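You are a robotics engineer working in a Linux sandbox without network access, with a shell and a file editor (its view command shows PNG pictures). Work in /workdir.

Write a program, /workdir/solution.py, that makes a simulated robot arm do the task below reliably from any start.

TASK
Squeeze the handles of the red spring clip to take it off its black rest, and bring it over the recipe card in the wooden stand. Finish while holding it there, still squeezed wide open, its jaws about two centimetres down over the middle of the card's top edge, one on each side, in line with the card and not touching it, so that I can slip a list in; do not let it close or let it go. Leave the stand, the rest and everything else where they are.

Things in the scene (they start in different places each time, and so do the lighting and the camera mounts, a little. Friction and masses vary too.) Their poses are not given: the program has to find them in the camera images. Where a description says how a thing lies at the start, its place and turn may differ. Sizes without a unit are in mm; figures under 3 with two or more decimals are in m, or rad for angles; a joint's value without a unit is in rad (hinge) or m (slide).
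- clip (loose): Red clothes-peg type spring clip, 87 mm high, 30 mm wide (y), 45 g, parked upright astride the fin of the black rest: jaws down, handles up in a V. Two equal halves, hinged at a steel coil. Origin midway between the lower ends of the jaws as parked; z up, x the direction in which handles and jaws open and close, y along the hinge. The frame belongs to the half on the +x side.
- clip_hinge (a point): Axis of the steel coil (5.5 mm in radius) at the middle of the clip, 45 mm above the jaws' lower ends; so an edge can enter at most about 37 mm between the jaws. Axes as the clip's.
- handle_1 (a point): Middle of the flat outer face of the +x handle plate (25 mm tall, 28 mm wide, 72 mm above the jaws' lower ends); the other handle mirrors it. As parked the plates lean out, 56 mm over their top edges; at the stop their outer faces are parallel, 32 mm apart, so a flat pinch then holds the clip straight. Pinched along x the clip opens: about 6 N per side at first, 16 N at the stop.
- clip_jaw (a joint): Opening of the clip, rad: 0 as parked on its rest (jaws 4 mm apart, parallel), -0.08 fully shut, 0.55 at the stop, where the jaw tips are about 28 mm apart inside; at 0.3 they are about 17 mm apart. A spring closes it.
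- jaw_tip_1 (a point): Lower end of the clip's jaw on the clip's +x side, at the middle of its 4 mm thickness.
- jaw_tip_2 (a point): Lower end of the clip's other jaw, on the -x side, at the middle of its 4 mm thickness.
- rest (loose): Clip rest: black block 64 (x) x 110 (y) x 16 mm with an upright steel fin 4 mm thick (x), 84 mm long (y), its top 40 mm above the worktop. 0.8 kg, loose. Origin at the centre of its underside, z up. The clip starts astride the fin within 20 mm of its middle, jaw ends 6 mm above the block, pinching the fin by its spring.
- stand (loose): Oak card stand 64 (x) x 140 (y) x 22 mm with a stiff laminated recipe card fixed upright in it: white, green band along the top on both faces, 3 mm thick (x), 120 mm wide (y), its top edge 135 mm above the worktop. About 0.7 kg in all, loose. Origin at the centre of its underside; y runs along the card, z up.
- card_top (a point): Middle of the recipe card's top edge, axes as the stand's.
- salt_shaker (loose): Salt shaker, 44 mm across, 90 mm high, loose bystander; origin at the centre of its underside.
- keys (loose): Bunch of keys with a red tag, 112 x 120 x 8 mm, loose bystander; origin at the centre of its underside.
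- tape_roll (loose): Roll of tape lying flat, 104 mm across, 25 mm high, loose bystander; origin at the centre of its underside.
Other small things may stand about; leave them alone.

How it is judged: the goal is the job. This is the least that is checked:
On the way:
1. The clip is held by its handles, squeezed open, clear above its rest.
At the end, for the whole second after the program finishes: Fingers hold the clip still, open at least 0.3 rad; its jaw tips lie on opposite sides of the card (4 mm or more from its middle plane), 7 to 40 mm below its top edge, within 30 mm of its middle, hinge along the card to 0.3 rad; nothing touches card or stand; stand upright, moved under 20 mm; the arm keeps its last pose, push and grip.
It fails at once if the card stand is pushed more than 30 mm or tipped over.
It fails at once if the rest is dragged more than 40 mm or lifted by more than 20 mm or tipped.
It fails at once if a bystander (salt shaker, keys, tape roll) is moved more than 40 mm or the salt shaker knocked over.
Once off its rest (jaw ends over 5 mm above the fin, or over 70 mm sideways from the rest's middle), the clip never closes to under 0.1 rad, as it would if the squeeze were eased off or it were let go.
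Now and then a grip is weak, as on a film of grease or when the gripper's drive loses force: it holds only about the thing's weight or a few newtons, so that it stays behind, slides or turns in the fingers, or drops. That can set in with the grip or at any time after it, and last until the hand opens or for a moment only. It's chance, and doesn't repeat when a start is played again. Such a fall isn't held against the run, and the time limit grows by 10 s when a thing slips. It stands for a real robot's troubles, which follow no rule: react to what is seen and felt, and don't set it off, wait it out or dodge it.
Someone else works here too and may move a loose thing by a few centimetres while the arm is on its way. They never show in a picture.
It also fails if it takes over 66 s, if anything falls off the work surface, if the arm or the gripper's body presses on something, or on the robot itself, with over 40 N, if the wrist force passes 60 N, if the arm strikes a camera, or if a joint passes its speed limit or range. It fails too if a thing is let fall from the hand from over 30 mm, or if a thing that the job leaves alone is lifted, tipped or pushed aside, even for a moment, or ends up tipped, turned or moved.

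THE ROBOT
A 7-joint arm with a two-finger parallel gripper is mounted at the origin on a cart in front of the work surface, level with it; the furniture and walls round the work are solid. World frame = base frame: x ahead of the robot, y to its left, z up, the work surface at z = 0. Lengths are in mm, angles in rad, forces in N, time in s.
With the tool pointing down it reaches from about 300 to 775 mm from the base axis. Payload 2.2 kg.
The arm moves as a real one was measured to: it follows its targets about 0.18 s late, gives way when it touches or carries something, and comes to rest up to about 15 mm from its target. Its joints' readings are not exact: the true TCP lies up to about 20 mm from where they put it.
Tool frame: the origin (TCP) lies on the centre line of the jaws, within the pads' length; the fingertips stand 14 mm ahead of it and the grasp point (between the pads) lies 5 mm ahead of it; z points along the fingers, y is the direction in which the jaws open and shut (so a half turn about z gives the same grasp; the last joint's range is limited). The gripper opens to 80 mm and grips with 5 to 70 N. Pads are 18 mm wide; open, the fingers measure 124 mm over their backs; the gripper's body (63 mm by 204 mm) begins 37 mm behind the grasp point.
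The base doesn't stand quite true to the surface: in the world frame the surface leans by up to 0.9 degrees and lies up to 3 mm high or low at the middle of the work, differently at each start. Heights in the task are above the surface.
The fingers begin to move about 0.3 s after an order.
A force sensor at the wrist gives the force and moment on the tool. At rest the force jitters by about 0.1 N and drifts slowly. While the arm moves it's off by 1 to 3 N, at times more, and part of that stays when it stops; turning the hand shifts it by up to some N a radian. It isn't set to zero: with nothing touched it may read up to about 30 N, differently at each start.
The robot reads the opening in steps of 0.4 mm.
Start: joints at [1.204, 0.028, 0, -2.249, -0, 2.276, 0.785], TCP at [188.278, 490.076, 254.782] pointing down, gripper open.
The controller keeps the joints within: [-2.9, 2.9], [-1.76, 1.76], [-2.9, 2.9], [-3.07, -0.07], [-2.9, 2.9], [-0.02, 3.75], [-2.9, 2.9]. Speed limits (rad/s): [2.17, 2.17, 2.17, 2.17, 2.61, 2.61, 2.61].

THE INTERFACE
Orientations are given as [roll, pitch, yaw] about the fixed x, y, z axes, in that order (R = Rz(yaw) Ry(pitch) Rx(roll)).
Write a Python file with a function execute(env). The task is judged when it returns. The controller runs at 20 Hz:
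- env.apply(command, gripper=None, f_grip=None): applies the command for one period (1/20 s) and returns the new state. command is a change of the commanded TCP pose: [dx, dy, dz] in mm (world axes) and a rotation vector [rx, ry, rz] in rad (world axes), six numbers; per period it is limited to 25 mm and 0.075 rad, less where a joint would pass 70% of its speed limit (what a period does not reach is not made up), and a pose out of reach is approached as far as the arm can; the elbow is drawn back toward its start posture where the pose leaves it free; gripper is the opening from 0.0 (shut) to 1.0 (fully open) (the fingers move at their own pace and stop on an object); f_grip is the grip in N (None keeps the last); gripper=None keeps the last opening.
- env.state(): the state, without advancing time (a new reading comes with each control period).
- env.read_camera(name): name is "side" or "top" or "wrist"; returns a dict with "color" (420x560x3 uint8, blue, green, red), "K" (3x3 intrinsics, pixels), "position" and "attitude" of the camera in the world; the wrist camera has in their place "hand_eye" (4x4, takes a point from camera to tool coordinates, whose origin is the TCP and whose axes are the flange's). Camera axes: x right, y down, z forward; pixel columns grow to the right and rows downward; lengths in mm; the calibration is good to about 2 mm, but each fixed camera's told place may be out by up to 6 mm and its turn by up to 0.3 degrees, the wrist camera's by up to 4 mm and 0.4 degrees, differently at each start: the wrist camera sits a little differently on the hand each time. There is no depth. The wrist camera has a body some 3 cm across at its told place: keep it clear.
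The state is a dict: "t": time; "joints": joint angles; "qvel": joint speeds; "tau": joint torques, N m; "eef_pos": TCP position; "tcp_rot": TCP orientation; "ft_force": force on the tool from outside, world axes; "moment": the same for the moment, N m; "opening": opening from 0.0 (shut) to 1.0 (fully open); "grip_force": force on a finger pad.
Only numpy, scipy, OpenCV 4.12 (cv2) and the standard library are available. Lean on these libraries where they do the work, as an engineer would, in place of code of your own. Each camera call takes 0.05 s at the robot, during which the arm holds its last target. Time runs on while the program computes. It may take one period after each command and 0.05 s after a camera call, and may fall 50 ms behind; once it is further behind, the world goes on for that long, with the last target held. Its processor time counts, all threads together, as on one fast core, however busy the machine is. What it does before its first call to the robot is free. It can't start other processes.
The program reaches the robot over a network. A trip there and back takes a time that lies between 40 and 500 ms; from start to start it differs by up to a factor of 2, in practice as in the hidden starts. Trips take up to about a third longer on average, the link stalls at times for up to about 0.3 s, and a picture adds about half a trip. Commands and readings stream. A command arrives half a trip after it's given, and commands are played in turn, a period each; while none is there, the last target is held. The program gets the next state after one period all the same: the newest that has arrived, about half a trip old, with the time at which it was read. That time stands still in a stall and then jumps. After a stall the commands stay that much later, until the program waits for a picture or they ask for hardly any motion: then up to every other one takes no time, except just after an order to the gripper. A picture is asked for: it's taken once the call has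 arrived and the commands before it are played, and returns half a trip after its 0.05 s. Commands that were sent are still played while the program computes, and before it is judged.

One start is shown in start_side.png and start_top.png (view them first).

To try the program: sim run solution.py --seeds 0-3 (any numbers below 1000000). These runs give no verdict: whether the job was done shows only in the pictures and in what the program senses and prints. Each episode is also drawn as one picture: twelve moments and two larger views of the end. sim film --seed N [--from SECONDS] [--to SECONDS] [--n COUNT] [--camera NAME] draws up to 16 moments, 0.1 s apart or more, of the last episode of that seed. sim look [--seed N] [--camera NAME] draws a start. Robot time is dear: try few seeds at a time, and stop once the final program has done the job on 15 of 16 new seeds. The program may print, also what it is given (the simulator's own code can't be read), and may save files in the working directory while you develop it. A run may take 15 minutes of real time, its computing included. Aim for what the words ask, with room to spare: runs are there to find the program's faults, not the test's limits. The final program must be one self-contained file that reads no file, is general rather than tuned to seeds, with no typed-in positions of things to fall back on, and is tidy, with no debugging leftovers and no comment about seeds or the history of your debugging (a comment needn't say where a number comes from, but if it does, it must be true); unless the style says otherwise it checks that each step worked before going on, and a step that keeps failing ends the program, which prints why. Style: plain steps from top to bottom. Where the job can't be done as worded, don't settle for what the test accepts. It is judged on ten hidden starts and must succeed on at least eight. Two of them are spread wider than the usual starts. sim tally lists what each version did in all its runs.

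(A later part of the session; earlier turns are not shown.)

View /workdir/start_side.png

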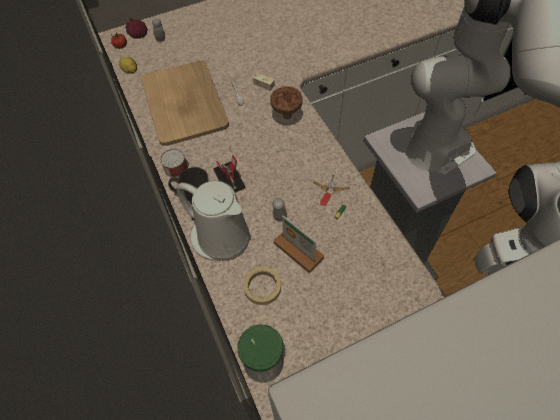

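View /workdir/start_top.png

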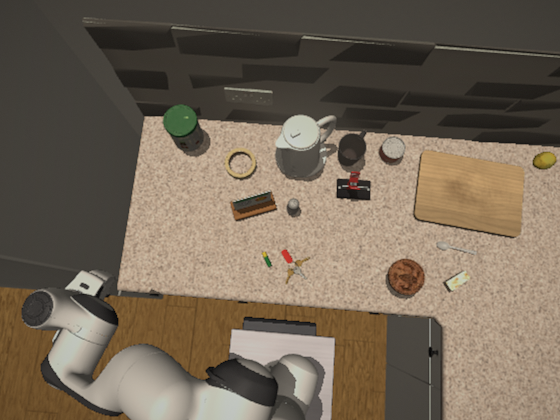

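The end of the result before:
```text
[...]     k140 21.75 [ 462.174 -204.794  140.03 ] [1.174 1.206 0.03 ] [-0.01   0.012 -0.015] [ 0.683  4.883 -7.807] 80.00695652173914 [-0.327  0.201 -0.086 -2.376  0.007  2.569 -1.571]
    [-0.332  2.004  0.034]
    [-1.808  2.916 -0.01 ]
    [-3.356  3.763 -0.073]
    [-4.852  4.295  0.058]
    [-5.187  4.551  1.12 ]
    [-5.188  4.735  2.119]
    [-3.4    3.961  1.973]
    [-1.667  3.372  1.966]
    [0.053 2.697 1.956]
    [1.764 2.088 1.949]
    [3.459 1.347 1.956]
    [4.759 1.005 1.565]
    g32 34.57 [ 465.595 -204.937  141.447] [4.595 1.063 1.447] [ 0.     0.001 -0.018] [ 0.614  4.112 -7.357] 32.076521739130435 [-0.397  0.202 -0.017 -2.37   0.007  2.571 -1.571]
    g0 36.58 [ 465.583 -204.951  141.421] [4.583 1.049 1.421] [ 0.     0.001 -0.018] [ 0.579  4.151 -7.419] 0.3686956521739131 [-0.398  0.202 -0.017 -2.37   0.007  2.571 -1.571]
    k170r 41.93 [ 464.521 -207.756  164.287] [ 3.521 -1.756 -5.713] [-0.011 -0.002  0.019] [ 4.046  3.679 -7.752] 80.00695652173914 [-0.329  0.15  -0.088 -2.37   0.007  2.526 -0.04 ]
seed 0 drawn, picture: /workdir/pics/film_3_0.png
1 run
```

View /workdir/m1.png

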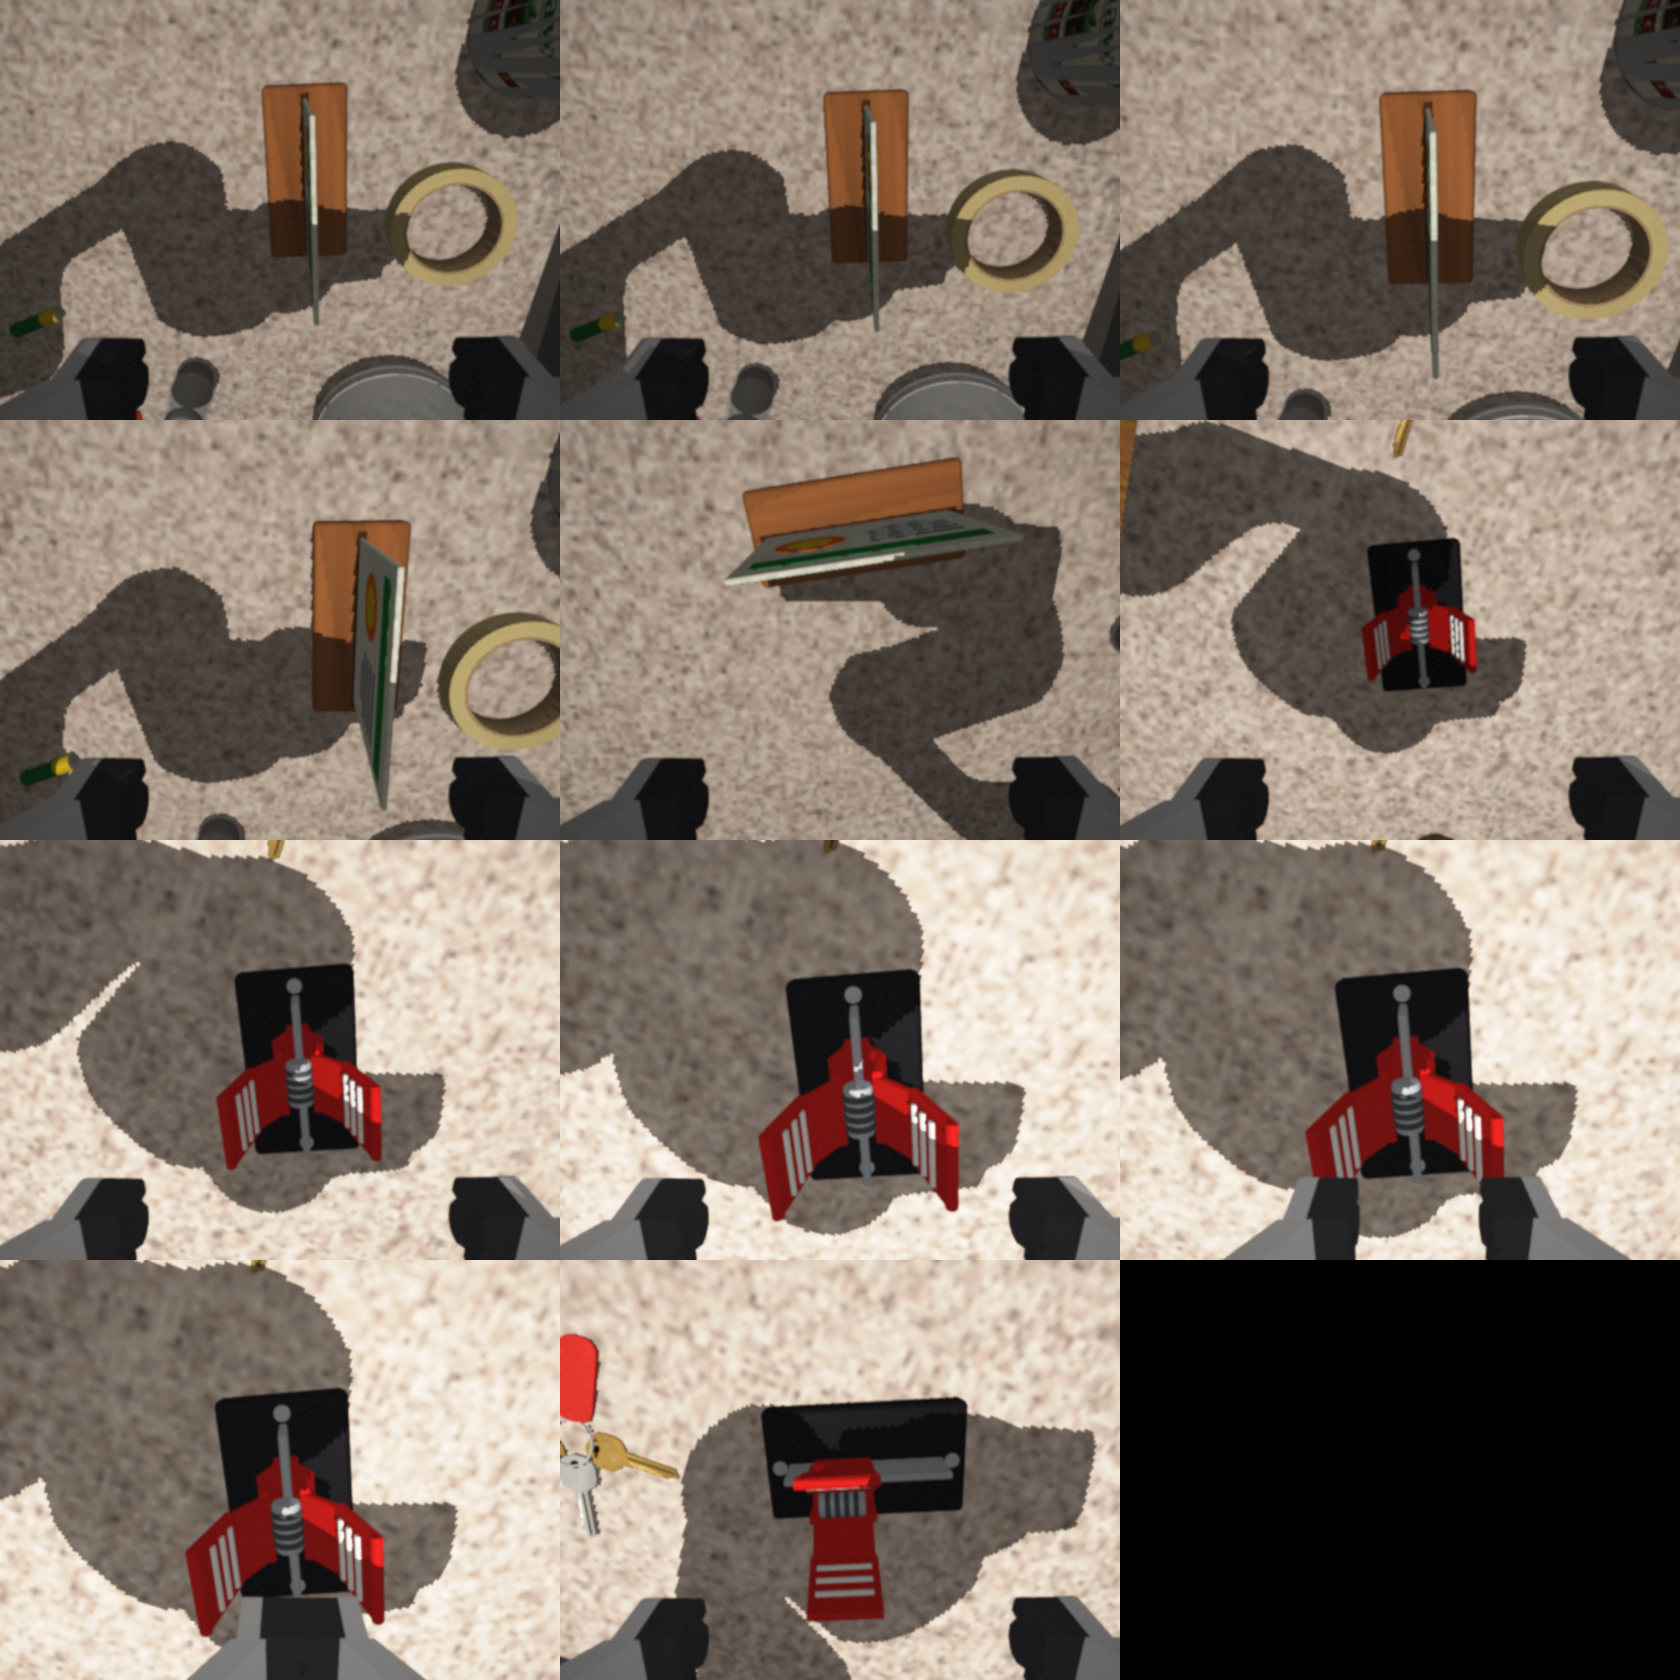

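```bash
cd /workdir; python3 -c "import matplotlib; print(matplotlib.__version__)"; cat > kin.py <<'E'
import numpy as np
from scipy.spatial.transform import Rotation as Ro
DH=[(0,333,0),(0,0,-90),(0,316,90),(82.5,0,90),(-82.5,384,-90),(0,0,90),(88,0,90)]
def fk(q,L=107+103.4):
    T=np.eye(4);zs=[];ps=[]
    for (a,d,al),t in zip(DH,q):
        A=np.eye(4);A[:3,:3]=Ro.from_euler("XZ",[np.radians(al),t]).as_matrix();A[:3,3]=np.array([a,0,0])+A[:3,2]*d
        T=T@A;zs.append(T[:3,2]);ps.append(T[:3,3])
    p=T[:3,3]+L*T[:3,2];R=T[:3,:3]@Ro.from_euler("z",-np.pi/4).as_matrix()
    J=np.array([np.r_[np.cross(z,p-o),z] for z,o in zip(zs,ps)]).T
    return p,R,J
E
cat > a1.py <<'E'
import pickle,numpy as np
from kin import *
np.set_printoptions(precision=3,suppress=True,linewidth=200)
log,shots=pickle.load(open('d/p1.pkl','rb'))
for t,c,s in shots[:3]:
    p,R,J=fk(s["joints"]);print(p-s["eef_pos"],(Ro.from_matrix(R)*Ro.from_euler("xyz",s["tcp_rot"]).inv()).as_rotvec())
for i,(s,cp,cr) in enumerate(log):
    if i%4: continue
    p,R,J=fk(s["joints"])
    e=np.r_[cp-s["eef_pos"],(Ro.from_euler("xyz",cr)*Ro.from_euler("xyz",s["tcp_rot"]).inv()).as_rotvec()]
    print(i,"%.2f"%s["t"],np.round(e[:3],1),np.round(np.linalg.pinv(J)@e*1000,0),np.round(s["joints"]*1000,1))
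E
python3 a1.py
```

```text
[ 0.053  0.015 -4.8  ] [-0. -0.  0.]
[ 0.03   0.063 -4.799] [-0. -0.  0.]
[-0.047  0.026 -4.8  ] [ 0. -0.  0.]
0 0.00 [ 0.5 -0.5  0.1] [-1. -1. -1. -1.  0. -0. -3.] [ 1203.9    26.8     0.1 -2248.     -0.   2276.2   785.4]
4 0.12 [ 12.4 -11.1   2.6] [-16. -20. -14. -18.   1.  -2. -60.] [ 1203.9    26.7     0.1 -2248.      0.   2276.3   785.4]
8 0.27 [ 36.6 -33.    7.7] [ -46.  -60.  -42.  -53.    2.   -7. -176.] [ 1203.9    26.8     0.1 -2248.      0.   2276.3   785.4]
12 0.52 [ 62.7 -59.7  14.5] [ -81. -110.  -72.  -97.    2.  -14. -317.] [ 1199.3    26.8    -8.3 -2248.      0.   2276.3   769.6]
16 0.72 [ 77.2 -81.2  21. ] [-103. -147.  -95. -124.   -2.  -24. -413.] [ 1175.5    19.8   -31.9 -2253.1    -0.   2274.4   687.3]
20 0.88 [ 86.8 -93.8  24.1] [-115. -152. -117. -118.  -13.  -34. -477.] [ 1142.5    -3.9   -63.2 -2269.1    -0.   2265.5   572.7]
24 1.10 [ 79.  -87.9  21.4] [-103. -112. -120.  -70.  -26.  -42. -454.] [ 1089.7   -44.4  -113.2 -2290.9    -3.   2248.1   388.8]
28 1.30 [ 65.6 -74.7  17.7] [ -84.  -68. -109.  -26.  -26.  -43. -396.] [ 1037.4   -73.2  -161.3 -2299.7   -11.5  2230.3   208.2]
32 1.49 [ 45.2 -53.1  13.9] [ -57.  -34.  -79.    4.  -20.  -41. -293.] [  988.1   -89.1  -202.3 -2299.8   -17.8  2216.7    43. ]
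36 1.73 [ 25.3 -23.2   9.3] [ -26.    4.  -39.   33.  -11.  -35. -151.] [  934.9   -99.   -235.6 -2299.5   -20.5  2209.2  -121.5]
40 1.91 [ 43.3 -17.5   3.8] [ -32.   68.  -48.   89.    6.  -30. -136.] [  904.5  -100.   -243.7 -2293.9   -20.5  2203.9  -199.6]
44 2.12 [ 81.7 -24.4  -2.9] [ -55.  159.  -82.  173.   30.  -28. -191.] [  888.5  -100.   -243.7 -2288.2   -20.5  2201.   -234.8]
48 2.29 [118.  -31.6 -10.6] [ -78.  253. -114.  260.   61.  -30. -258.] [  864.8   -90.3  -243.7 -2271.    -20.5  2200.9  -264.7]
52 2.51 [122.4 -28.1 -14.3] [ -86.  293.  -98.  308.  105.  -46. -268.] [  810.4   -25.1  -252.4 -2199.4   -19.   2199.3  -333. ]
56 2.69 [105.8 -21.  -12.5] [ -88.  272.  -58.  308.  113.  -68. -229.] [  755.8    67.4  -263.1 -2100.1     4.2  2189.4  -409.1]
60 2.88 [66.9 -9.4 -7.7] [ -67.  187.  -17.  231.   82.  -72. -145.] [  698.2   170.   -265.5 -1982.2    34.4  2168.1  -480.8]
64 3.09 [25.8  2.7 -2.1] [-33.  86.   7. 120.  47. -54. -70.] [  643.5   275.9  -264.9 -1852.2    60.   2135.8  -541.3]
68 3.31 [6.1 6.1 1.8] [-15.  28.  12.  51.  31. -36. -41.] [  608.1   333.2  -250.2 -1778.5    66.4  2114.1  -562.9]
72 3.51 [4.  2.7 1.7] [-13.  18.   8.  35.  24. -29. -36.] [  592.7   342.6  -231.2 -1762.2    66.4  2106.9  -563.2]
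76 3.71 [3.8 1.1 0.9] [-12.  17.   6.  31.  18. -26. -32.] [  578.6   342.6  -214.7 -1758.4    66.4  2104.6  -563.2]
80 4.40 [3.6 0.1 1.5] [ -6.  15.   2.  29.   2. -26. -22.] [  539.    342.6  -172.6 -1756.2    66.4  2104.6  -563.2]
84 4.61 [3.6 0.  1.5] [ -6.  15.   2.  29.   1. -26. -21.] [  537.8   342.5  -171.2 -1756.2    66.4  2104.6  -563.2]
88 4.82 [ 3.7 -0.3  1.5] [ -5.  15.   2.  29.  -0. -25. -20.] [  534.5   342.6  -167.4 -1756.     66.4  2104.5  -563.2]
92 5.00 [ 3.8 -0.6  1.7] [ -4.  14.   1.  29.  -3. -25. -18.] [  526.4   342.6  -158.4 -1755.7    66.4  2104.6  -563.2]
96 5.21 [ 3.7 -0.9  1.8] [ -3.  14.  -0.  28.  -8. -25. -16.] [  516.2   342.6  -147.5 -1755.3    66.4  2104.6  -563.2]
100 5.89 [ 3.5 -0.9 -8.3] [ -1.  23.  -1.  14.  -8.  -2. -10.] [  492.    342.6  -121.2 -1754.2    58.9  2104.6  -563.2]
104 6.08 [  3.5  -0.9 -38. ] [ -2.  52.   1. -22.  -3.  63. -14.] [  491.3   342.6  -120.4 -1754.2    58.7  2104.6  -563.2]
108 6.30 [  3.8  -1.  -35.2] [ -2.  48.   1. -21.  -4.  62. -13.] [  488.6   346.8  -117.2 -1754.2    58.4  2104.6  -563.2]
112 6.49 [  1.5  -1.6 -15.9] [ -0.  19.  -0. -15.  -7.  36. -11.] [  482.2   378.2  -110.4 -1756.6    58.5  2130.1  -563.2]
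116 6.69 [-0.3 -2.1  0.7] [  1.  -8.  -1. -13.  -9.  13.  -9.] [  475.7   405.9  -103.2 -1757.8    57.4  2152.9  -563.2]
120 6.90 [-0.7 -2.2  1.3] [  1. -10.  -2. -13.  -9.  11.  -8.] [  469.8   407.    -96.7 -1757.7    55.1  2155.3  -563.2]
124 7.09 [-0.7 -2.1  1.4] [  1. -10.  -2. -13.  -9.  10.  -6.] [  464.4   407.    -90.9 -1757.8    52.7  2155.6  -563.2]
128 7.74 [-30.5  -2.    1.7] [  20.  -92.    0. -139.  -17.   55.   18.] [  452.1   407.    -77.4 -1757.7    47.3  2156.   -563.2]
132 7.98 [-40.8  -2.1   1.7] [  26. -120.    1. -183.  -19.   71.   25.] [  452.    407.    -77.1 -1757.8    47.2  2156.1  -563.2]
136 8.20 [-31.8  -3.9   3.7] [  20.  -99.   -2. -145.  -19.   55.   26.] [  451.9   387.9   -68.  -1792.     45.   2169.4  -562.5]
140 8.39 [-13.5  -4.7   3.2] [ 10. -50.  -5. -69. -17.  30.  22.] [  451.8   340.    -53.6 -1862.8    39.3  2191.1  -554.1]
144 8.60 [-7.3 -3.2  0.8] [  8. -28.  -5. -42. -17.  23.  21.] [  451.8   318.2   -51.5 -1889.2    37.5  2197.9  -552.4]
148 8.79 [-6.5 -2.7  1.5] [  8. -26.  -5. -37. -16.  20.  21.] [  451.8   316.4   -51.4 -1893.9    36.8  2200.8  -552.1]
152 9.45 [-5.9 -3.5  2. ] [  7. -26.  -6. -36. -14.  19.  26.] [  451.8   316.4   -49.4 -1895.1    34.5  2202.1  -549.5]
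156 9.68 [-5.9 -3.5  2. ] [ 14. -26. -13. -36. -11.  19.  82.] [  451.8   316.4   -49.4 -1895.1    34.4  2202.   -549.4]
160 9.88 [-5.9 -3.5  2. ] [ 25. -26. -25. -36.  -6.  20. 179.] [  451.8   316.4   -49.4 -1895.1    34.4  2202.   -544.1]
164 10.07 [-5.9 -3.5  2. ] [ 37. -26. -38. -37.  -0.  21. 283.] [  451.8   316.4   -49.4 -1895.1    34.4  2202.1  -507.4]
168 10.28 [-5.9 -3.5  1.9] [ 47. -26. -49. -38.   5.  21. 370.] [  451.8   316.4   -49.4 -1895.1    34.4  2202.1  -424.6]
172 10.45 [-5.9 -3.5  2. ] [ 56. -26. -59. -38.   9.  22. 451.] [  451.8   316.4   -49.5 -1895.1    34.5  2202.1  -317.5]
176 10.68 [-6.5 -2.2  1.9] [ 59. -26. -60. -38.  12.  22. 469.] [  454.9   316.5   -54.8 -1895.     34.4  2202.1  -136.7]
180 10.83 [-6.9 -1.3  1.8] [ 66. -25. -67. -37.  18.  21. 530.] [  463.3   316.5   -64.6 -1895.1    34.5  2202.1    -3.1]
184 11.07 [-6.9 -1.1  1.7] [ 59. -24. -60. -35.  21.  18. 482.] [  480.9   316.4   -82.8 -1895.5    34.4  2202.1   229.7]
188 11.27 [-7.  -0.6  1.6] [ 56. -23. -56. -34.  25.  17. 458.] [  494.5   316.4   -97.1 -1895.8    34.4  2202.1   418.6]
192 11.48 [-7.1 -0.1  1.6] [ 46. -22. -46. -33.  26.  15. 387.] [  507.8   316.4  -111.3 -1896.3    34.4  2202.    625.1]
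196 11.67 [-7.   0.2  1.6] [ 39. -22. -39. -32.  26.  15. 329.] [  516.5   316.4  -120.3 -1896.7    34.5  2202.    777.4]
200 11.88 [-7.1  0.4  1.5] [ 26. -23. -24. -32.  22.  16. 217.] [  523.2   316.4  -127.5 -1896.9    34.4  2202.    936.3]
204 12.08 [-7.   0.4  1.6] [ 13. -23. -10. -32.  17.  17. 108.] [  525.5   316.4  -129.7 -1897.1    34.4  2202.1  1050.2]
208 12.28 [-6.9  0.4  1.6] [  5. -24.  -2. -33.  13.  17.  43.] [  525.5   316.4  -129.7 -1897.2    34.5  2202.   1117.8]
212 12.48 [-6.9  0.4  1.7] [  2. -24.   1. -33.  12.  18.  19.] [  525.5   316.4  -129.7 -1897.3    34.4  2202.1  1142.8]
216 12.68 [-6.9  0.4  1.7] [  2. -24.   2. -33.  12.  18.  14.] [  525.5   316.4  -129.7 -1897.3    34.4  2202.   1148.3]
220 12.85 [-6.8  0.1  1.7] [  1. -24.   1. -33.  12.  18.  12.] [  525.6   316.4  -129.1 -1897.3    34.4  2202.   1150.4]
224 13.59 [-8.  -7.9  3.2] [ -6. -38.  -1. -50.   4.  22. -18.] [  509.3   316.4  -110.7 -1897.3    34.4  2202.1  1153.8]
228 13.80 [-14.8 -34.8   7.6] [ -37.  -92.   -4. -118.   -3.   37. -137.] [  509.1   316.4  -110.2 -1897.3    34.5  2202.1  1153.9]
232 14.00 [-24.8 -73.1  14.5] [ -81. -170.   -7. -215.  -14.   58. -317.] [  503.2   313.6  -107.2 -1901.6    34.4  2202.1  1153.5]
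236 14.17 [ -34.7 -107.2   21.1] [-120. -237.  -14. -294.  -25.   73. -482.] [  483.    293.   -105.4 -1927.8    34.4  2204.2  1102. ]
240 14.38 [ -41.3 -117.9   22.7] [-129. -252.  -29. -300.  -31.   66. -552.] [  430.1   235.   -105.4 -1993.7    31.6  2210.4   944.4]
244 14.58 [ -41.4 -109.7   20.1] [-115. -222.  -47. -251.  -30.   46. -541.] [  362.8   156.5  -111.6 -2077.     23.6  2214.7   727.6]
248 14.79 [-35.1 -84.7  15.2] [ -82. -165.  -55. -175.  -30.   28. -443.] [  301.3    77.7  -134.4 -2155.7    14.3  2215.2   488.8]
252 14.97 [-25.5 -51.1   9.2] [ -46. -105.  -42. -107.  -25.   17. -291.] [  253.9    19.7  -158.8 -2210.1     5.5  2215.2   291.8]
256 15.18 [-17.3 -29.2   0.9] [ -24.  -59.  -29.  -69.  -20.   21. -211.] [  212.2   -25.6  -179.  -2250.5    -1.8  2215.2   122.4]
260 15.38 [-16.2 -39.2  -7.2] [ -31.  -42.  -43.  -70.  -21.   37. -307.] [  189.1   -46.6  -182.5 -2269.2    -3.7  2215.3    40.8]
264 15.58 [-19.6 -65.7 -13.4] [ -52.  -43.  -74.  -90.  -26.   58. -486.] [  179.2   -50.3  -182.5 -2276.7    -4.9  2215.4   -15.9]
268 15.77 [-23.8 -87.3 -18. ] [ -71.  -43. -100. -103.  -28.   75. -642.] [  154.7   -50.2  -185.4 -2287.5    -8.1  2223.7  -128.8]
272 15.97 [-25.4 -92.7 -19.9] [ -77.  -26. -110.  -89.  -24.   78. -707.] [  116.3   -50.3  -207.3 -2306.6   -11.5  2243.2  -337.8]
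276 16.20 [-22.6 -84.4 -19.9] [ -70.    3. -103.  -55.  -15.   69. -671.] [   67.9   -50.3  -241.  -2328.8   -12.7  2268.7  -625. ]
280 16.39 [-17.8 -73.5 -20.2] [ -61.   31.  -91.  -23.   -4.   60. -600.] [   23.5   -49.3  -268.8 -2344.2   -12.7  2289.8  -887.2]
284 16.59 [-11.6 -51.2 -16.5] [ -44.   40.  -61.   -3.    9.   45. -437.] [  -24.4   -36.2  -290.8 -2348.8   -12.7  2310.1 -1147.2]
288 16.80 [ -4.1 -23.9  -8.4] [ -22.   26.  -27.    5.   16.   25. -227.] [  -71.    -15.4  -300.8 -2348.8   -12.7  2330.1 -1365.3]
292 16.96 [  0.2 -10.1  -3.6] [ -10.   16.  -11.    7.   17.   13. -114.] [  -99.2    -3.4  -300.9 -2348.8   -12.7  2341.3 -1479.5]
296 17.19 [ 3.2 -1.8 -1.2] [ -2.  10.  -2.   8.  18.   7. -47.] [ -122.2     2.6  -295.  -2348.8   -12.7  2346.7 -1546.3]
300 17.38 [ 2.7 -2.9 -1.2] [ -3.  10.  -3.   8.  18.   7. -40.] [ -136.9     2.6  -278.  -2348.8   -12.7  2346.9 -1553.2]
304 17.60 [ 2.4 -3.6 -1.2] [ -4.  10.  -3.   8.  17.   7. -39.] [ -156.3     2.7  -257.1 -2348.8   -12.7  2347.  -1554.1]
308 18.27 [  2.5  -3.3 -24.8] [ -4.  52.  -3. -12.  28.  68. -46.] [ -200.9     2.7  -213.2 -2348.8   -12.8  2347.  -1554.8]
312 18.49 [  2.5  -3.2 -61.2] [ -4. 117.  -4. -44.  46. 162. -58.] [ -202.2     2.7  -212.  -2348.8   -12.7  2347.  -1554.8]
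316 18.64 [  1.6  -2.7 -59.2] [ -4. 112.  -3. -42.  46. 154. -57.] [ -205.6     8.   -208.6 -2348.9   -12.7  2354.9 -1555.6]
320 18.88 [ -0.4  -1.7 -20.5] [ -8.  43.   3. -10.  36.  53. -49.] [ -221.2    87.9  -192.  -2368.3     2.5  2454.  -1567.8]
324 19.08 [-0.2 -1.3  2.7] [-11.  -9.   4.  -7.  31.   9. -46.] [ -233.9   140.4  -178.1 -2370.4     6.3  2497.4 -1570.1]
328 19.30 [-0.5 -0.9  3.4] [-10. -11.   4.  -7.  29.   6. -45.] [ -246.8   142.   -166.  -2370.4     6.3  2500.7 -1570.1]
332 19.50 [-0.5 -0.9  3.5] [-10. -11.   4.  -7.  26.   5. -43.] [ -257.6   142.   -155.4 -2370.4     6.2  2501.1 -1570.1]
336 20.17 [ -0.7  -1.1 -18.5] [-10.  37.   6. -14.  32.  60. -46.] [ -280.8   142.1  -132.6 -2370.4     6.2  2501.6 -1570.1]
340 20.35 [ -0.7  -1.2 -26.3] [-11.  54.   7. -16.  36.  79. -49.] [ -281.3   142.   -132.1 -2370.4     6.3  2501.8 -1570. ]
344 20.58 [ -1.8  -0.9 -19.8] [-12.  40.   7. -12.  34.  54. -48.] [ -289.1   156.8  -123.7 -2373.6     6.4  2526.7 -1570.3]
348 20.77 [-1.1 -0.9 -3.9] [-14.   5.   9.  -8.  32.  20. -46.] [ -297.3   192.3  -114.8 -2376.2     6.5  2560.6 -1570.6]
352 20.96 [-0.9 -1.  -0.2] [-14.  -3.   8.  -8.  30.  13. -45.] [ -303.6   200.8  -108.6 -2376.2     6.5  2567.6 -1570.5]
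356 21.17 [-1.  -0.9 -0.2] [-13.  -3.   8.  -8.  27.  12. -43.] [ -310.4   200.7  -102.1 -2376.2     6.5  2568.5 -1570.5]
360 21.87 [-0.6 -1.1 -0. ] [-11.  -2.   7.  -6.  22.  11. -39.] [ -327.7   200.7   -85.3 -2376.2     6.5  2568.9 -1570.5]
364 22.07 [ 0.8 -1.1 -0. ] [-11.   1.   7.  -1.  22.   9. -38.] [ -328.1   200.8   -84.9 -2376.2     6.5  2568.9 -1570.5]
368 22.15 [ 0.8 -1.2 -0. ] [-11.   1.   7.  -1.  22.   9. -38.] [ -328.3   200.7   -84.6 -2376.2     6.5  2568.9 -1570.6]
372 22.46 [ 0.4 -1.9 -0. ] [-11.   1.   6.  -1.  20.   9. -37.] [ -332.9   200.7   -78.7 -2376.2     6.5  2569.4 -1570.6]
376 22.67 [ 0.3 -2.  -0. ] [-11.   1.   6.  -1.  20.   9. -36.] [ -335.    200.7   -76.4 -2376.2     6.6  2569.6 -1570.5]
380 22.88 [ 1.8 -2.1 -0. ] [-10.   4.   6.   4.  18.   7. -34.] [ -338.9   200.7   -72.6 -2376.2     6.5  2569.6 -1570.5]
384 23.07 [ 2.3 -2.1 -0. ] [ -9.   5.   6.   5.  17.   6. -33.] [ -342.9   200.7   -68.8 -2376.2     6.5  2569.7 -1570.6]
388 23.25 [ 2.3 -2.2  0.1] [ -9.   5.   5.   5.  16.   6. -32.] [ -346.4   200.8   -65.4 -2376.2     6.5  2569.7 -1570.5]
392 23.48 [ 1.9 -2.7  0. ] [ -9.   5.   4.   5.  15.   6. -31.] [ -349.8   200.8   -60.9 -2376.2     6.5  2570.2 -1570.6]
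396 23.67 [ 2.3 -3.   0. ] [ -9.   6.   4.   7.  14.   5. -30.] [ -352.5   200.7   -57.8 -2376.2     6.5  2570.3 -1570.5]
400 23.88 [ 3.8 -3.   0. ] [ -8.   9.   4.  12.  13.   3. -28.] [ -355.8   200.7   -54.7 -2376.2     6.5  2570.4 -1570.6]
404 24.06 [ 3.8 -3.   0.1] [ -8.   9.   4.  12.  12.   3. -27.] [ -358.5   200.8   -52.1 -2376.2     6.5  2570.4 -1570.6]
408 24.06 [ 3.8 -3.   0.1] [ -8.   9.   4.  12.  12.   3. -27.] [ -358.5   200.8   -52.1 -2376.2     6.5  2570.4 -1570.6]
412 24.47 [ 3.4 -3.8  0.1] [ -8.   9.   3.  12.  10.   3. -26.] [ -362.7   200.8   -46.5 -2376.2     6.6  2570.9 -1570.5]
416 24.66 [ 4.8 -3.8  0.1] [ -7.  12.   3.  16.  10.   1. -25.] [ -364.4   200.7   -44.8 -2376.2     6.5  2571.  -1570.5]
420 24.88 [ 5.3 -3.8  0.1] [ -7.  13.   3.  18.   9.   1. -24.] [ -366.6   200.8   -42.7 -2376.2     6.5  2571.  -1570.5]
424 25.06 [ 5.3 -3.8  0.1] [ -6.  13.   3.  18.   8.   1. -23.] [ -368.4   200.7   -40.9 -2376.2     6.5  2571.1 -1570.6]
428 25.27 [ 5.  -4.2  0. ] [ -7.  13.   2.  18.   8.   0. -23.] [ -369.9   200.8   -38.8 -2376.1     6.6  2571.3 -1570.6]
432 25.44 [ 5.1 -4.4 -0.2] [ -7.  14.   2.  19.   7.  -0. -22.] [ -370.8   200.8   -37.2 -2375.4     6.5  2571.2 -1570.6]
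436 25.66 [ 6.5 -4.4 -0.3] [ -6.  17.   2.  23.   7.  -2. -21.] [ -372.4   200.8   -35.5 -2375.3     6.5  2571.3 -1570.5]
440 25.88 [ 6.5 -4.4 -0.3] [ -5.  17.   2.  23.   6.  -2. -20.] [ -374.1   200.8   -34.1 -2375.2     6.6  2571.2 -1570.6]
444 26.03 [ 6.4 -4.4 -0.3] [ -5.  17.   2.  23.   6.  -2. -20.] [ -375.    200.7   -33.  -2375.      6.5  2571.3 -1570.6]
448 26.26 [ 5.2 -4.6 -1.1] [ -6.  17.   1.  21.   5.  -2. -20.] [ -375.8   200.8   -31.1 -2372.9     6.5  2571.3 -1570.5]
452 26.45 [ 6.3 -4.6 -1.4] [ -5.  20.   1.  25.   5.  -3. -18.] [ -377.1   200.7   -29.5 -2372.2     6.5  2571.3 -1570.6]
456 26.66 [ 6.9 -4.6 -1.3] [ -5.  21.   1.  27.   4.  -4. -17.] [ -378.3   200.7   -28.4 -2372.3     6.5  2571.2 -1570.6]
460 26.84 [ 6.5 -4.6 -1.6] [ -5.  21.   1.  26.   4.  -4. -17.] [ -379.1   200.7   -27.5 -2371.6     6.5  2571.2 -1570.5]
464 26.92 [ 6.1 -4.6 -1.8] [ -5.  21.   1.  25.   4.  -4. -17.] [ -379.1   200.9   -27.  -2370.8     6.5  2571.2 -1570.6]
468 27.24 [ 4.6 -4.7 -2. ] [ -6.  19.   0.  21.   4.  -3. -17.] [ -379.8   202.    -25.5 -2368.5     6.5  2571.2 -1570.5]
472 27.45 [ 3.1 -4.7 -2. ] [ -6.  15.  -0.  17.   4.  -2. -18.] [ -380.4   202.3   -25.1 -2368.4     6.5  2571.3 -1570.5]
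476 27.66 [ 3.1 -4.6 -2. ] [ -6.  15.  -0.  17.   3.  -2. -18.] [ -381.3   202.2   -24.3 -2368.4     6.5  2571.3 -1570.6]
480 27.86 [ 3.3 -4.2 -2. ] [ -5.  15.   0.  17.   3.  -2. -18.] [ -382.5   202.3   -24.  -2368.4     6.5  2571.3 -1570.6]
484 28.07 [ 3.4 -4.  -2. ] [ -5.  15.   0.  17.   3.  -2. -18.] [ -383.5   202.2   -23.5 -2368.4     6.5  2571.2 -1570.5]
488 28.27 [ 1.9 -4.  -2. ] [ -6.  12.  -0.  12.   3.  -0. -19.] [ -384.    202.3   -22.9 -2368.4     6.5  2571.3 -1570.6]
492 28.42 [ 1.4 -4.1 -2. ] [ -6.  11.  -0.  10.   2.   0. -19.] [ -384.3   202.2   -22.6 -2368.4     6.5  2571.3 -1570.6]
496 28.42 [ 1.4 -4.1 -2. ] [ -6.  11.  -0.  10.   2.   0. -19.] [ -384.3   202.2   -22.6 -2368.4     6.5  2571.3 -1570.6]
500 28.82 [ 1.6 -3.4 -2. ] [ -5.  11.   0.  10.   2.   0. -19.] [ -386.    202.3   -22.2 -2368.3     6.5  2571.3 -1570.5]
504 29.07 [ 1.1 -3.4 -2. ] [ -5.  10.   0.   9.   2.   1. -19.] [ -386.6   202.3   -21.8 -2368.4     6.5  2571.3 -1570.5]
508 29.24 [-0.4 -3.4 -2. ] [ -6.   7.  -0.   4.   2.   3. -20.] [ -387.    202.2   -21.4 -2368.4     6.5  2571.3 -1570.6]
512 29.47 [-0.3 -3.4 -1.9] [ -6.   7.  -0.   4.   2.   3. -20.] [ -387.6   202.3   -20.9 -2368.4     6.5  2571.2 -1570.5]
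516 29.66 [-0.1 -2.9 -1.9] [ -6.   7.   0.   4.   2.   3. -20.] [ -388.6   202.3   -20.9 -2368.4     6.5  2571.3 -1570.6]
520 29.88 [-0.1 -2.7 -2. ] [ -5.   7.   0.   4.   1.   3. -20.] [ -389.3   202.3   -20.6 -2368.3     6.5  2571.2 -1570.6]
524 30.07 [-1.6 -2.8 -2. ] [ -6.   4.  -0.  -1.   1.   4. -21.] [ -389.5   202.2   -20.3 -2368.4     6.6  2571.2 -1570.6]
528 30.15 [-2.1 -2.8 -2. ] [ -6.   3.  -0.  -3.   1.   5. -21.] [ -389.6   202.2   -20.1 -2368.4     6.5  2571.2 -1570.5]
532 30.48 [-1.9 -2.5 -1.9] [ -6.   3.  -0.  -2.   1.   5. -21.] [ -390.6   202.3   -19.9 -2368.4     6.5  2571.3 -1570.5]
536 30.67 [-1.8 -2.2 -2. ] [ -6.   3.   0.  -3.   1.   5. -21.] [ -391.2   202.2   -19.8 -2368.4     6.5  2571.2 -1570.6]
540 30.87 [-2.3 -2.1 -2. ] [ -6.   2.   0.  -4.   1.   5. -21.] [ -391.7   202.3   -19.6 -2368.4     6.6  2571.3 -1570.6]
544 31.05 [-3.8 -2.1 -2. ] [ -6.  -1.  -0.  -9.   1.   7. -23.] [ -391.9   202.3   -19.3 -2368.4     6.5  2571.3 -1570.6]
548 31.27 [-3.8 -2.1 -1.9] [ -6.  -1.  -0.  -9.   1.   7. -23.] [ -392.2   202.3   -19.1 -2368.4     6.6  2571.2 -1570.5]
552 31.46 [-3.6 -1.7 -1.9] [ -6.  -1.   0.  -9.   1.   7. -22.] [ -393.1   202.3   -19.1 -2368.4     6.5  2571.3 -1570.5]
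556 31.68 [-3.5 -1.3 -2. ] [ -6.  -1.   0.  -9.   0.   7. -22.] [ -393.8   202.3   -19.1 -2368.4     6.5  2571.2 -1570.5]
560 31.82 [-5.  -1.4 -2. ] [ -6.  -4.  -0. -14.   0.   8. -24.] [ -393.8   202.3   -18.9 -2368.4     6.6  2571.2 -1570.5]
564 32.05 [-5.5 -1.5 -1.9] [ -7.  -6.  -0. -15.   0.   9. -24.] [ -394.    202.3   -18.6 -2368.4     6.6  2571.3 -1570.5]
568 32.24 [-5.5 -1.4 -2. ] [ -7.  -6.  -0. -15.   0.   9. -24.] [ -394.2   202.3   -18.6 -2368.4     6.5  2571.3 -1570.6]
572 32.48 [-5.  -1.1 -1.7] [ -6.  -6.   0. -15.   0.   9. -24.] [ -395.1   202.3   -18.6 -2369.1     6.6  2571.3 -1570.6]
576 32.67 [-4.6 -1.  -1.5] [ -6.  -6.   0. -14.   0.   9. -24.] [ -395.7   202.3   -18.5 -2369.7     6.5  2571.3 -1570.5]
580 32.87 [-4.6 -1.  -1.4] [ -6.  -6.   0. -14.   0.   9. -24.] [ -395.8   202.3   -18.3 -2369.7     6.6  2571.2 -1570.5]
584 33.08 [-4.6 -1.1 -1.5] [ -6.  -5.   0. -14.  -0.   9. -24.] [ -396.    202.3   -18.1 -2369.7     6.6  2571.3 -1570.5]
588 33.27 [-4.6 -1.1 -1.5] [ -6.  -6.   0. -14.  -0.   9. -24.] [ -396.2   202.3   -17.9 -2369.7     6.5  2571.3 -1570.6]
592 33.47 [-4.6 -1.1 -1.4] [ -6.  -6.   0. -14.  -0.   9. -24.] [ -396.3   202.3   -17.8 -2369.7     6.5  2571.3 -1570.6]
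596 33.67 [-4.6 -1.  -1.5] [ -6.  -5.   0. -14.  -0.   9. -24.] [ -396.5   202.3   -17.7 -2369.7     6.5  2571.3 -1570.5]
600 33.85 [-4.6 -1.1 -1.4] [ -6.  -6.   0. -14.  -0.   9. -24.] [ -396.6   202.3   -17.5 -2369.7     6.5  2571.2 -1570.5]
604 34.08 [-4.6 -1.1 -1.4] [ -6.  -6.   0. -14.  -0.   9. -23.] [ -396.7   202.3   -17.4 -2369.7     6.5  2571.2 -1570.6]
608 34.72 [-4.6 -1.1 -1.4] [ -6.  -6.   0. -14.  -0.   9. -23.] [ -397.    202.3   -17.2 -2369.7     6.5  2571.3 -1570.6]
612 34.95 [-4.6 -1.  -1.4] [ -6.  -6.   0. -14.  -0.   9. -23.] [ -397.    202.3   -17.2 -2369.8     6.5  2571.2 -1570.6]
616 35.17 [-4.6 -1.1 -1.4] [ -6.  -6.   0. -14.  -0.   9. -23.] [ -397.1   202.3   -17.1 -2369.7     6.5  2571.3 -1570.6]
620 35.37 [-4.6 -1.1 -1.5] [ -6.  -5.   0. -14.  -0.   9. -23.] [ -397.2   202.2   -17.  -2369.7     6.5  2571.2 -1570.5]
624 35.53 [-4.6 -1.1 -1.4] [ -6.  -6.   0. -14.  -0.   9. -23.] [ -397.2   202.3   -16.9 -2369.7     6.5  2571.2 -1570.6]
628 35.77 [-4.6 -1.1 -1.5] [ -6.  -5.   0. -14.  -0.   9. -23.] [ -397.3   202.2   -16.8 -2369.7     6.5  2571.3 -1570.6]
632 35.97 [-4.6 -1.1 -1.5] [ -6.  -5.   0. -14.  -0.   9. -23.] [ -397.4   202.2   -16.8 -2369.7     6.5  2571.3 -1570.6]
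636 36.70 [-4.6 -1.1 -1.4] [ -6.  -5.   0. -14.  -1.   9. -23.] [ -397.6   202.3   -16.6 -2369.8     6.5  2571.2 -1570.6]
640 36.90 [-4.6 -1.1 -1.5] [ -6.  -5.   0. -14.  -1.   9. -23.] [ -397.6   202.2   -16.6 -2369.7     6.6  2571.3 -1570.6]
644 37.08 [-4.6 -1.1 -1.5] [ -6.  -6.   0. -14.  -1.   9. -23.] [ -397.6   202.3   -16.6 -2369.7     6.5  2571.2 -1570.6]
648 37.29 [-4.6 -1.1 -1.5] [ -6.  -5.   0. -14.  -1.   9. -23.] [ -397.7   202.2   -16.5 -2369.7     6.5  2571.2 -1570.6]
652 37.49 [-4.6 -1.1 -1.5] [ -6.  -6.   0. -14.  -1.   9. -23.] [ -397.7   202.3   -16.4 -2369.7     6.6  2571.3 -1570.5]
656 37.69 [-4.6 -1.1 -1.5] [ -6.  -6.   0. -14.  -1.   9. -23.] [ -397.8   202.3   -16.4 -2369.7     6.6  2571.2 -1570.5]
660 37.88 [-4.6 -1.1 -1.5] [ -6.  -5.   0. -14.  -1.   9. -23.] [ -397.8   202.2   -16.4 -2369.7     6.5  2571.2 -1570.5]
664 38.06 [-4.6 -1.1 -1.5] [ -6.  -6.   0. -14.  -1.   9. -23.] [ -397.8   202.3   -16.4 -2369.7     6.5  2571.3 -1570.6]
668 38.27 [-4.6 -1.1 -0.8] [ -2.  -7.  -4. -14.   1.   8.   8.] [ -397.8   202.3   -16.3 -2369.7     6.5  2571.3 -1570.6]
672 38.50 [-4.6 -1.1  0.8] [  9. -11. -14. -14.   5.   3.  94.] [ -397.9   202.2   -16.2 -2369.7     6.5  2571.3 -1570.5]
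676 38.70 [-4.4 -0.7  3.4] [ 25. -17. -29. -13.  10.  -3. 223.] [ -398.8   202.3   -16.3 -2369.7     6.5  2571.3 -1569.7]
680 38.89 [-4.2 -0.2  6.6] [ 40. -24. -43. -13.  15. -10. 340.] [ -399.8   202.3   -16.2 -2369.7     6.6  2571.3 -1523.1]
684 39.10 [-4.   0.2 10.2] [ 50. -32. -52. -12.  18. -19. 415.] [ -399.8   202.2   -17.2 -2369.7     6.5  2571.3 -1411.4]
688 39.28 [-3.3  2.2 13.8] [ 60. -40. -57. -12.  21. -29. 479.] [ -397.4   201.9   -23.3 -2369.7     6.5  2571.3 -1278.2]
692 39.48 [-3.6  3.3 15.4] [ 63. -44. -59. -11.  23. -39. 510.] [ -385.4   197.7   -36.4 -2369.7     6.5  2571.2 -1111.8]
696 39.69 [-4.   3.5 14.9] [ 57. -43. -54.  -9.  22. -43. 487.] [ -368.3   188.8   -52.9 -2369.7     6.5  2565.3  -903.7]
700 39.85 [-3.9  3.6 14.7] [ 55. -42. -52.  -8.  22. -44. 491.] [ -356.7   181.4   -64.2 -2369.7     6.6  2558.   -747.4]
704 40.09 [-3.6  3.6 12.5] [ 40. -36. -37.  -7.  20. -39. 385.] [ -342.3   170.7   -78.6 -2369.7     6.5  2547.2  -516.5]
708 40.25 [-3.4  3.6 11.4] [ 32. -33. -29.  -6.  19. -36. 323.] [ -335.4   164.5   -85.5 -2369.7     6.5  2540.8  -378.7]
712 40.49 [-3.2  3.3  8.4] [ 15. -26. -13.  -6.  16. -28. 168.] [ -329.2   156.7   -91.4 -2369.7     6.6  2532.7  -203.6]
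716 40.66 [-3.1  3.2  6.8] [  7. -22.  -5.  -7.  15. -23.  83.] [ -328.3   152.8   -92.2 -2369.7     6.5  2528.7  -117.2]
720 40.89 [-3.   3.1  5.7] [  1. -20.   0.  -7.  14. -20.  24.] [ -328.3   150.2   -92.2 -2369.7     6.5  2526.    -57. ]
724 41.08 [-3.   3.1  5.7] [  0. -20.   1.  -7.  14. -20.  13.] [ -328.3   150.1   -92.1 -2369.7     6.5  2525.8   -45.9]
728 41.29 [-2.9  3.1  5.7] [ -0. -20.   1.  -7.  13. -20.  10.] [ -328.3   150.    -92.2 -2369.7     6.6  2525.7   -43. ]
Traceback (most recent call last):
  File "<string>", line 1, in <module>
    import matplotlib; print(matplotlib.__version__)
    ^^^^^^^^^^^^^^^^^
ModuleNotFoundError: No module named 'matplotlib'
```

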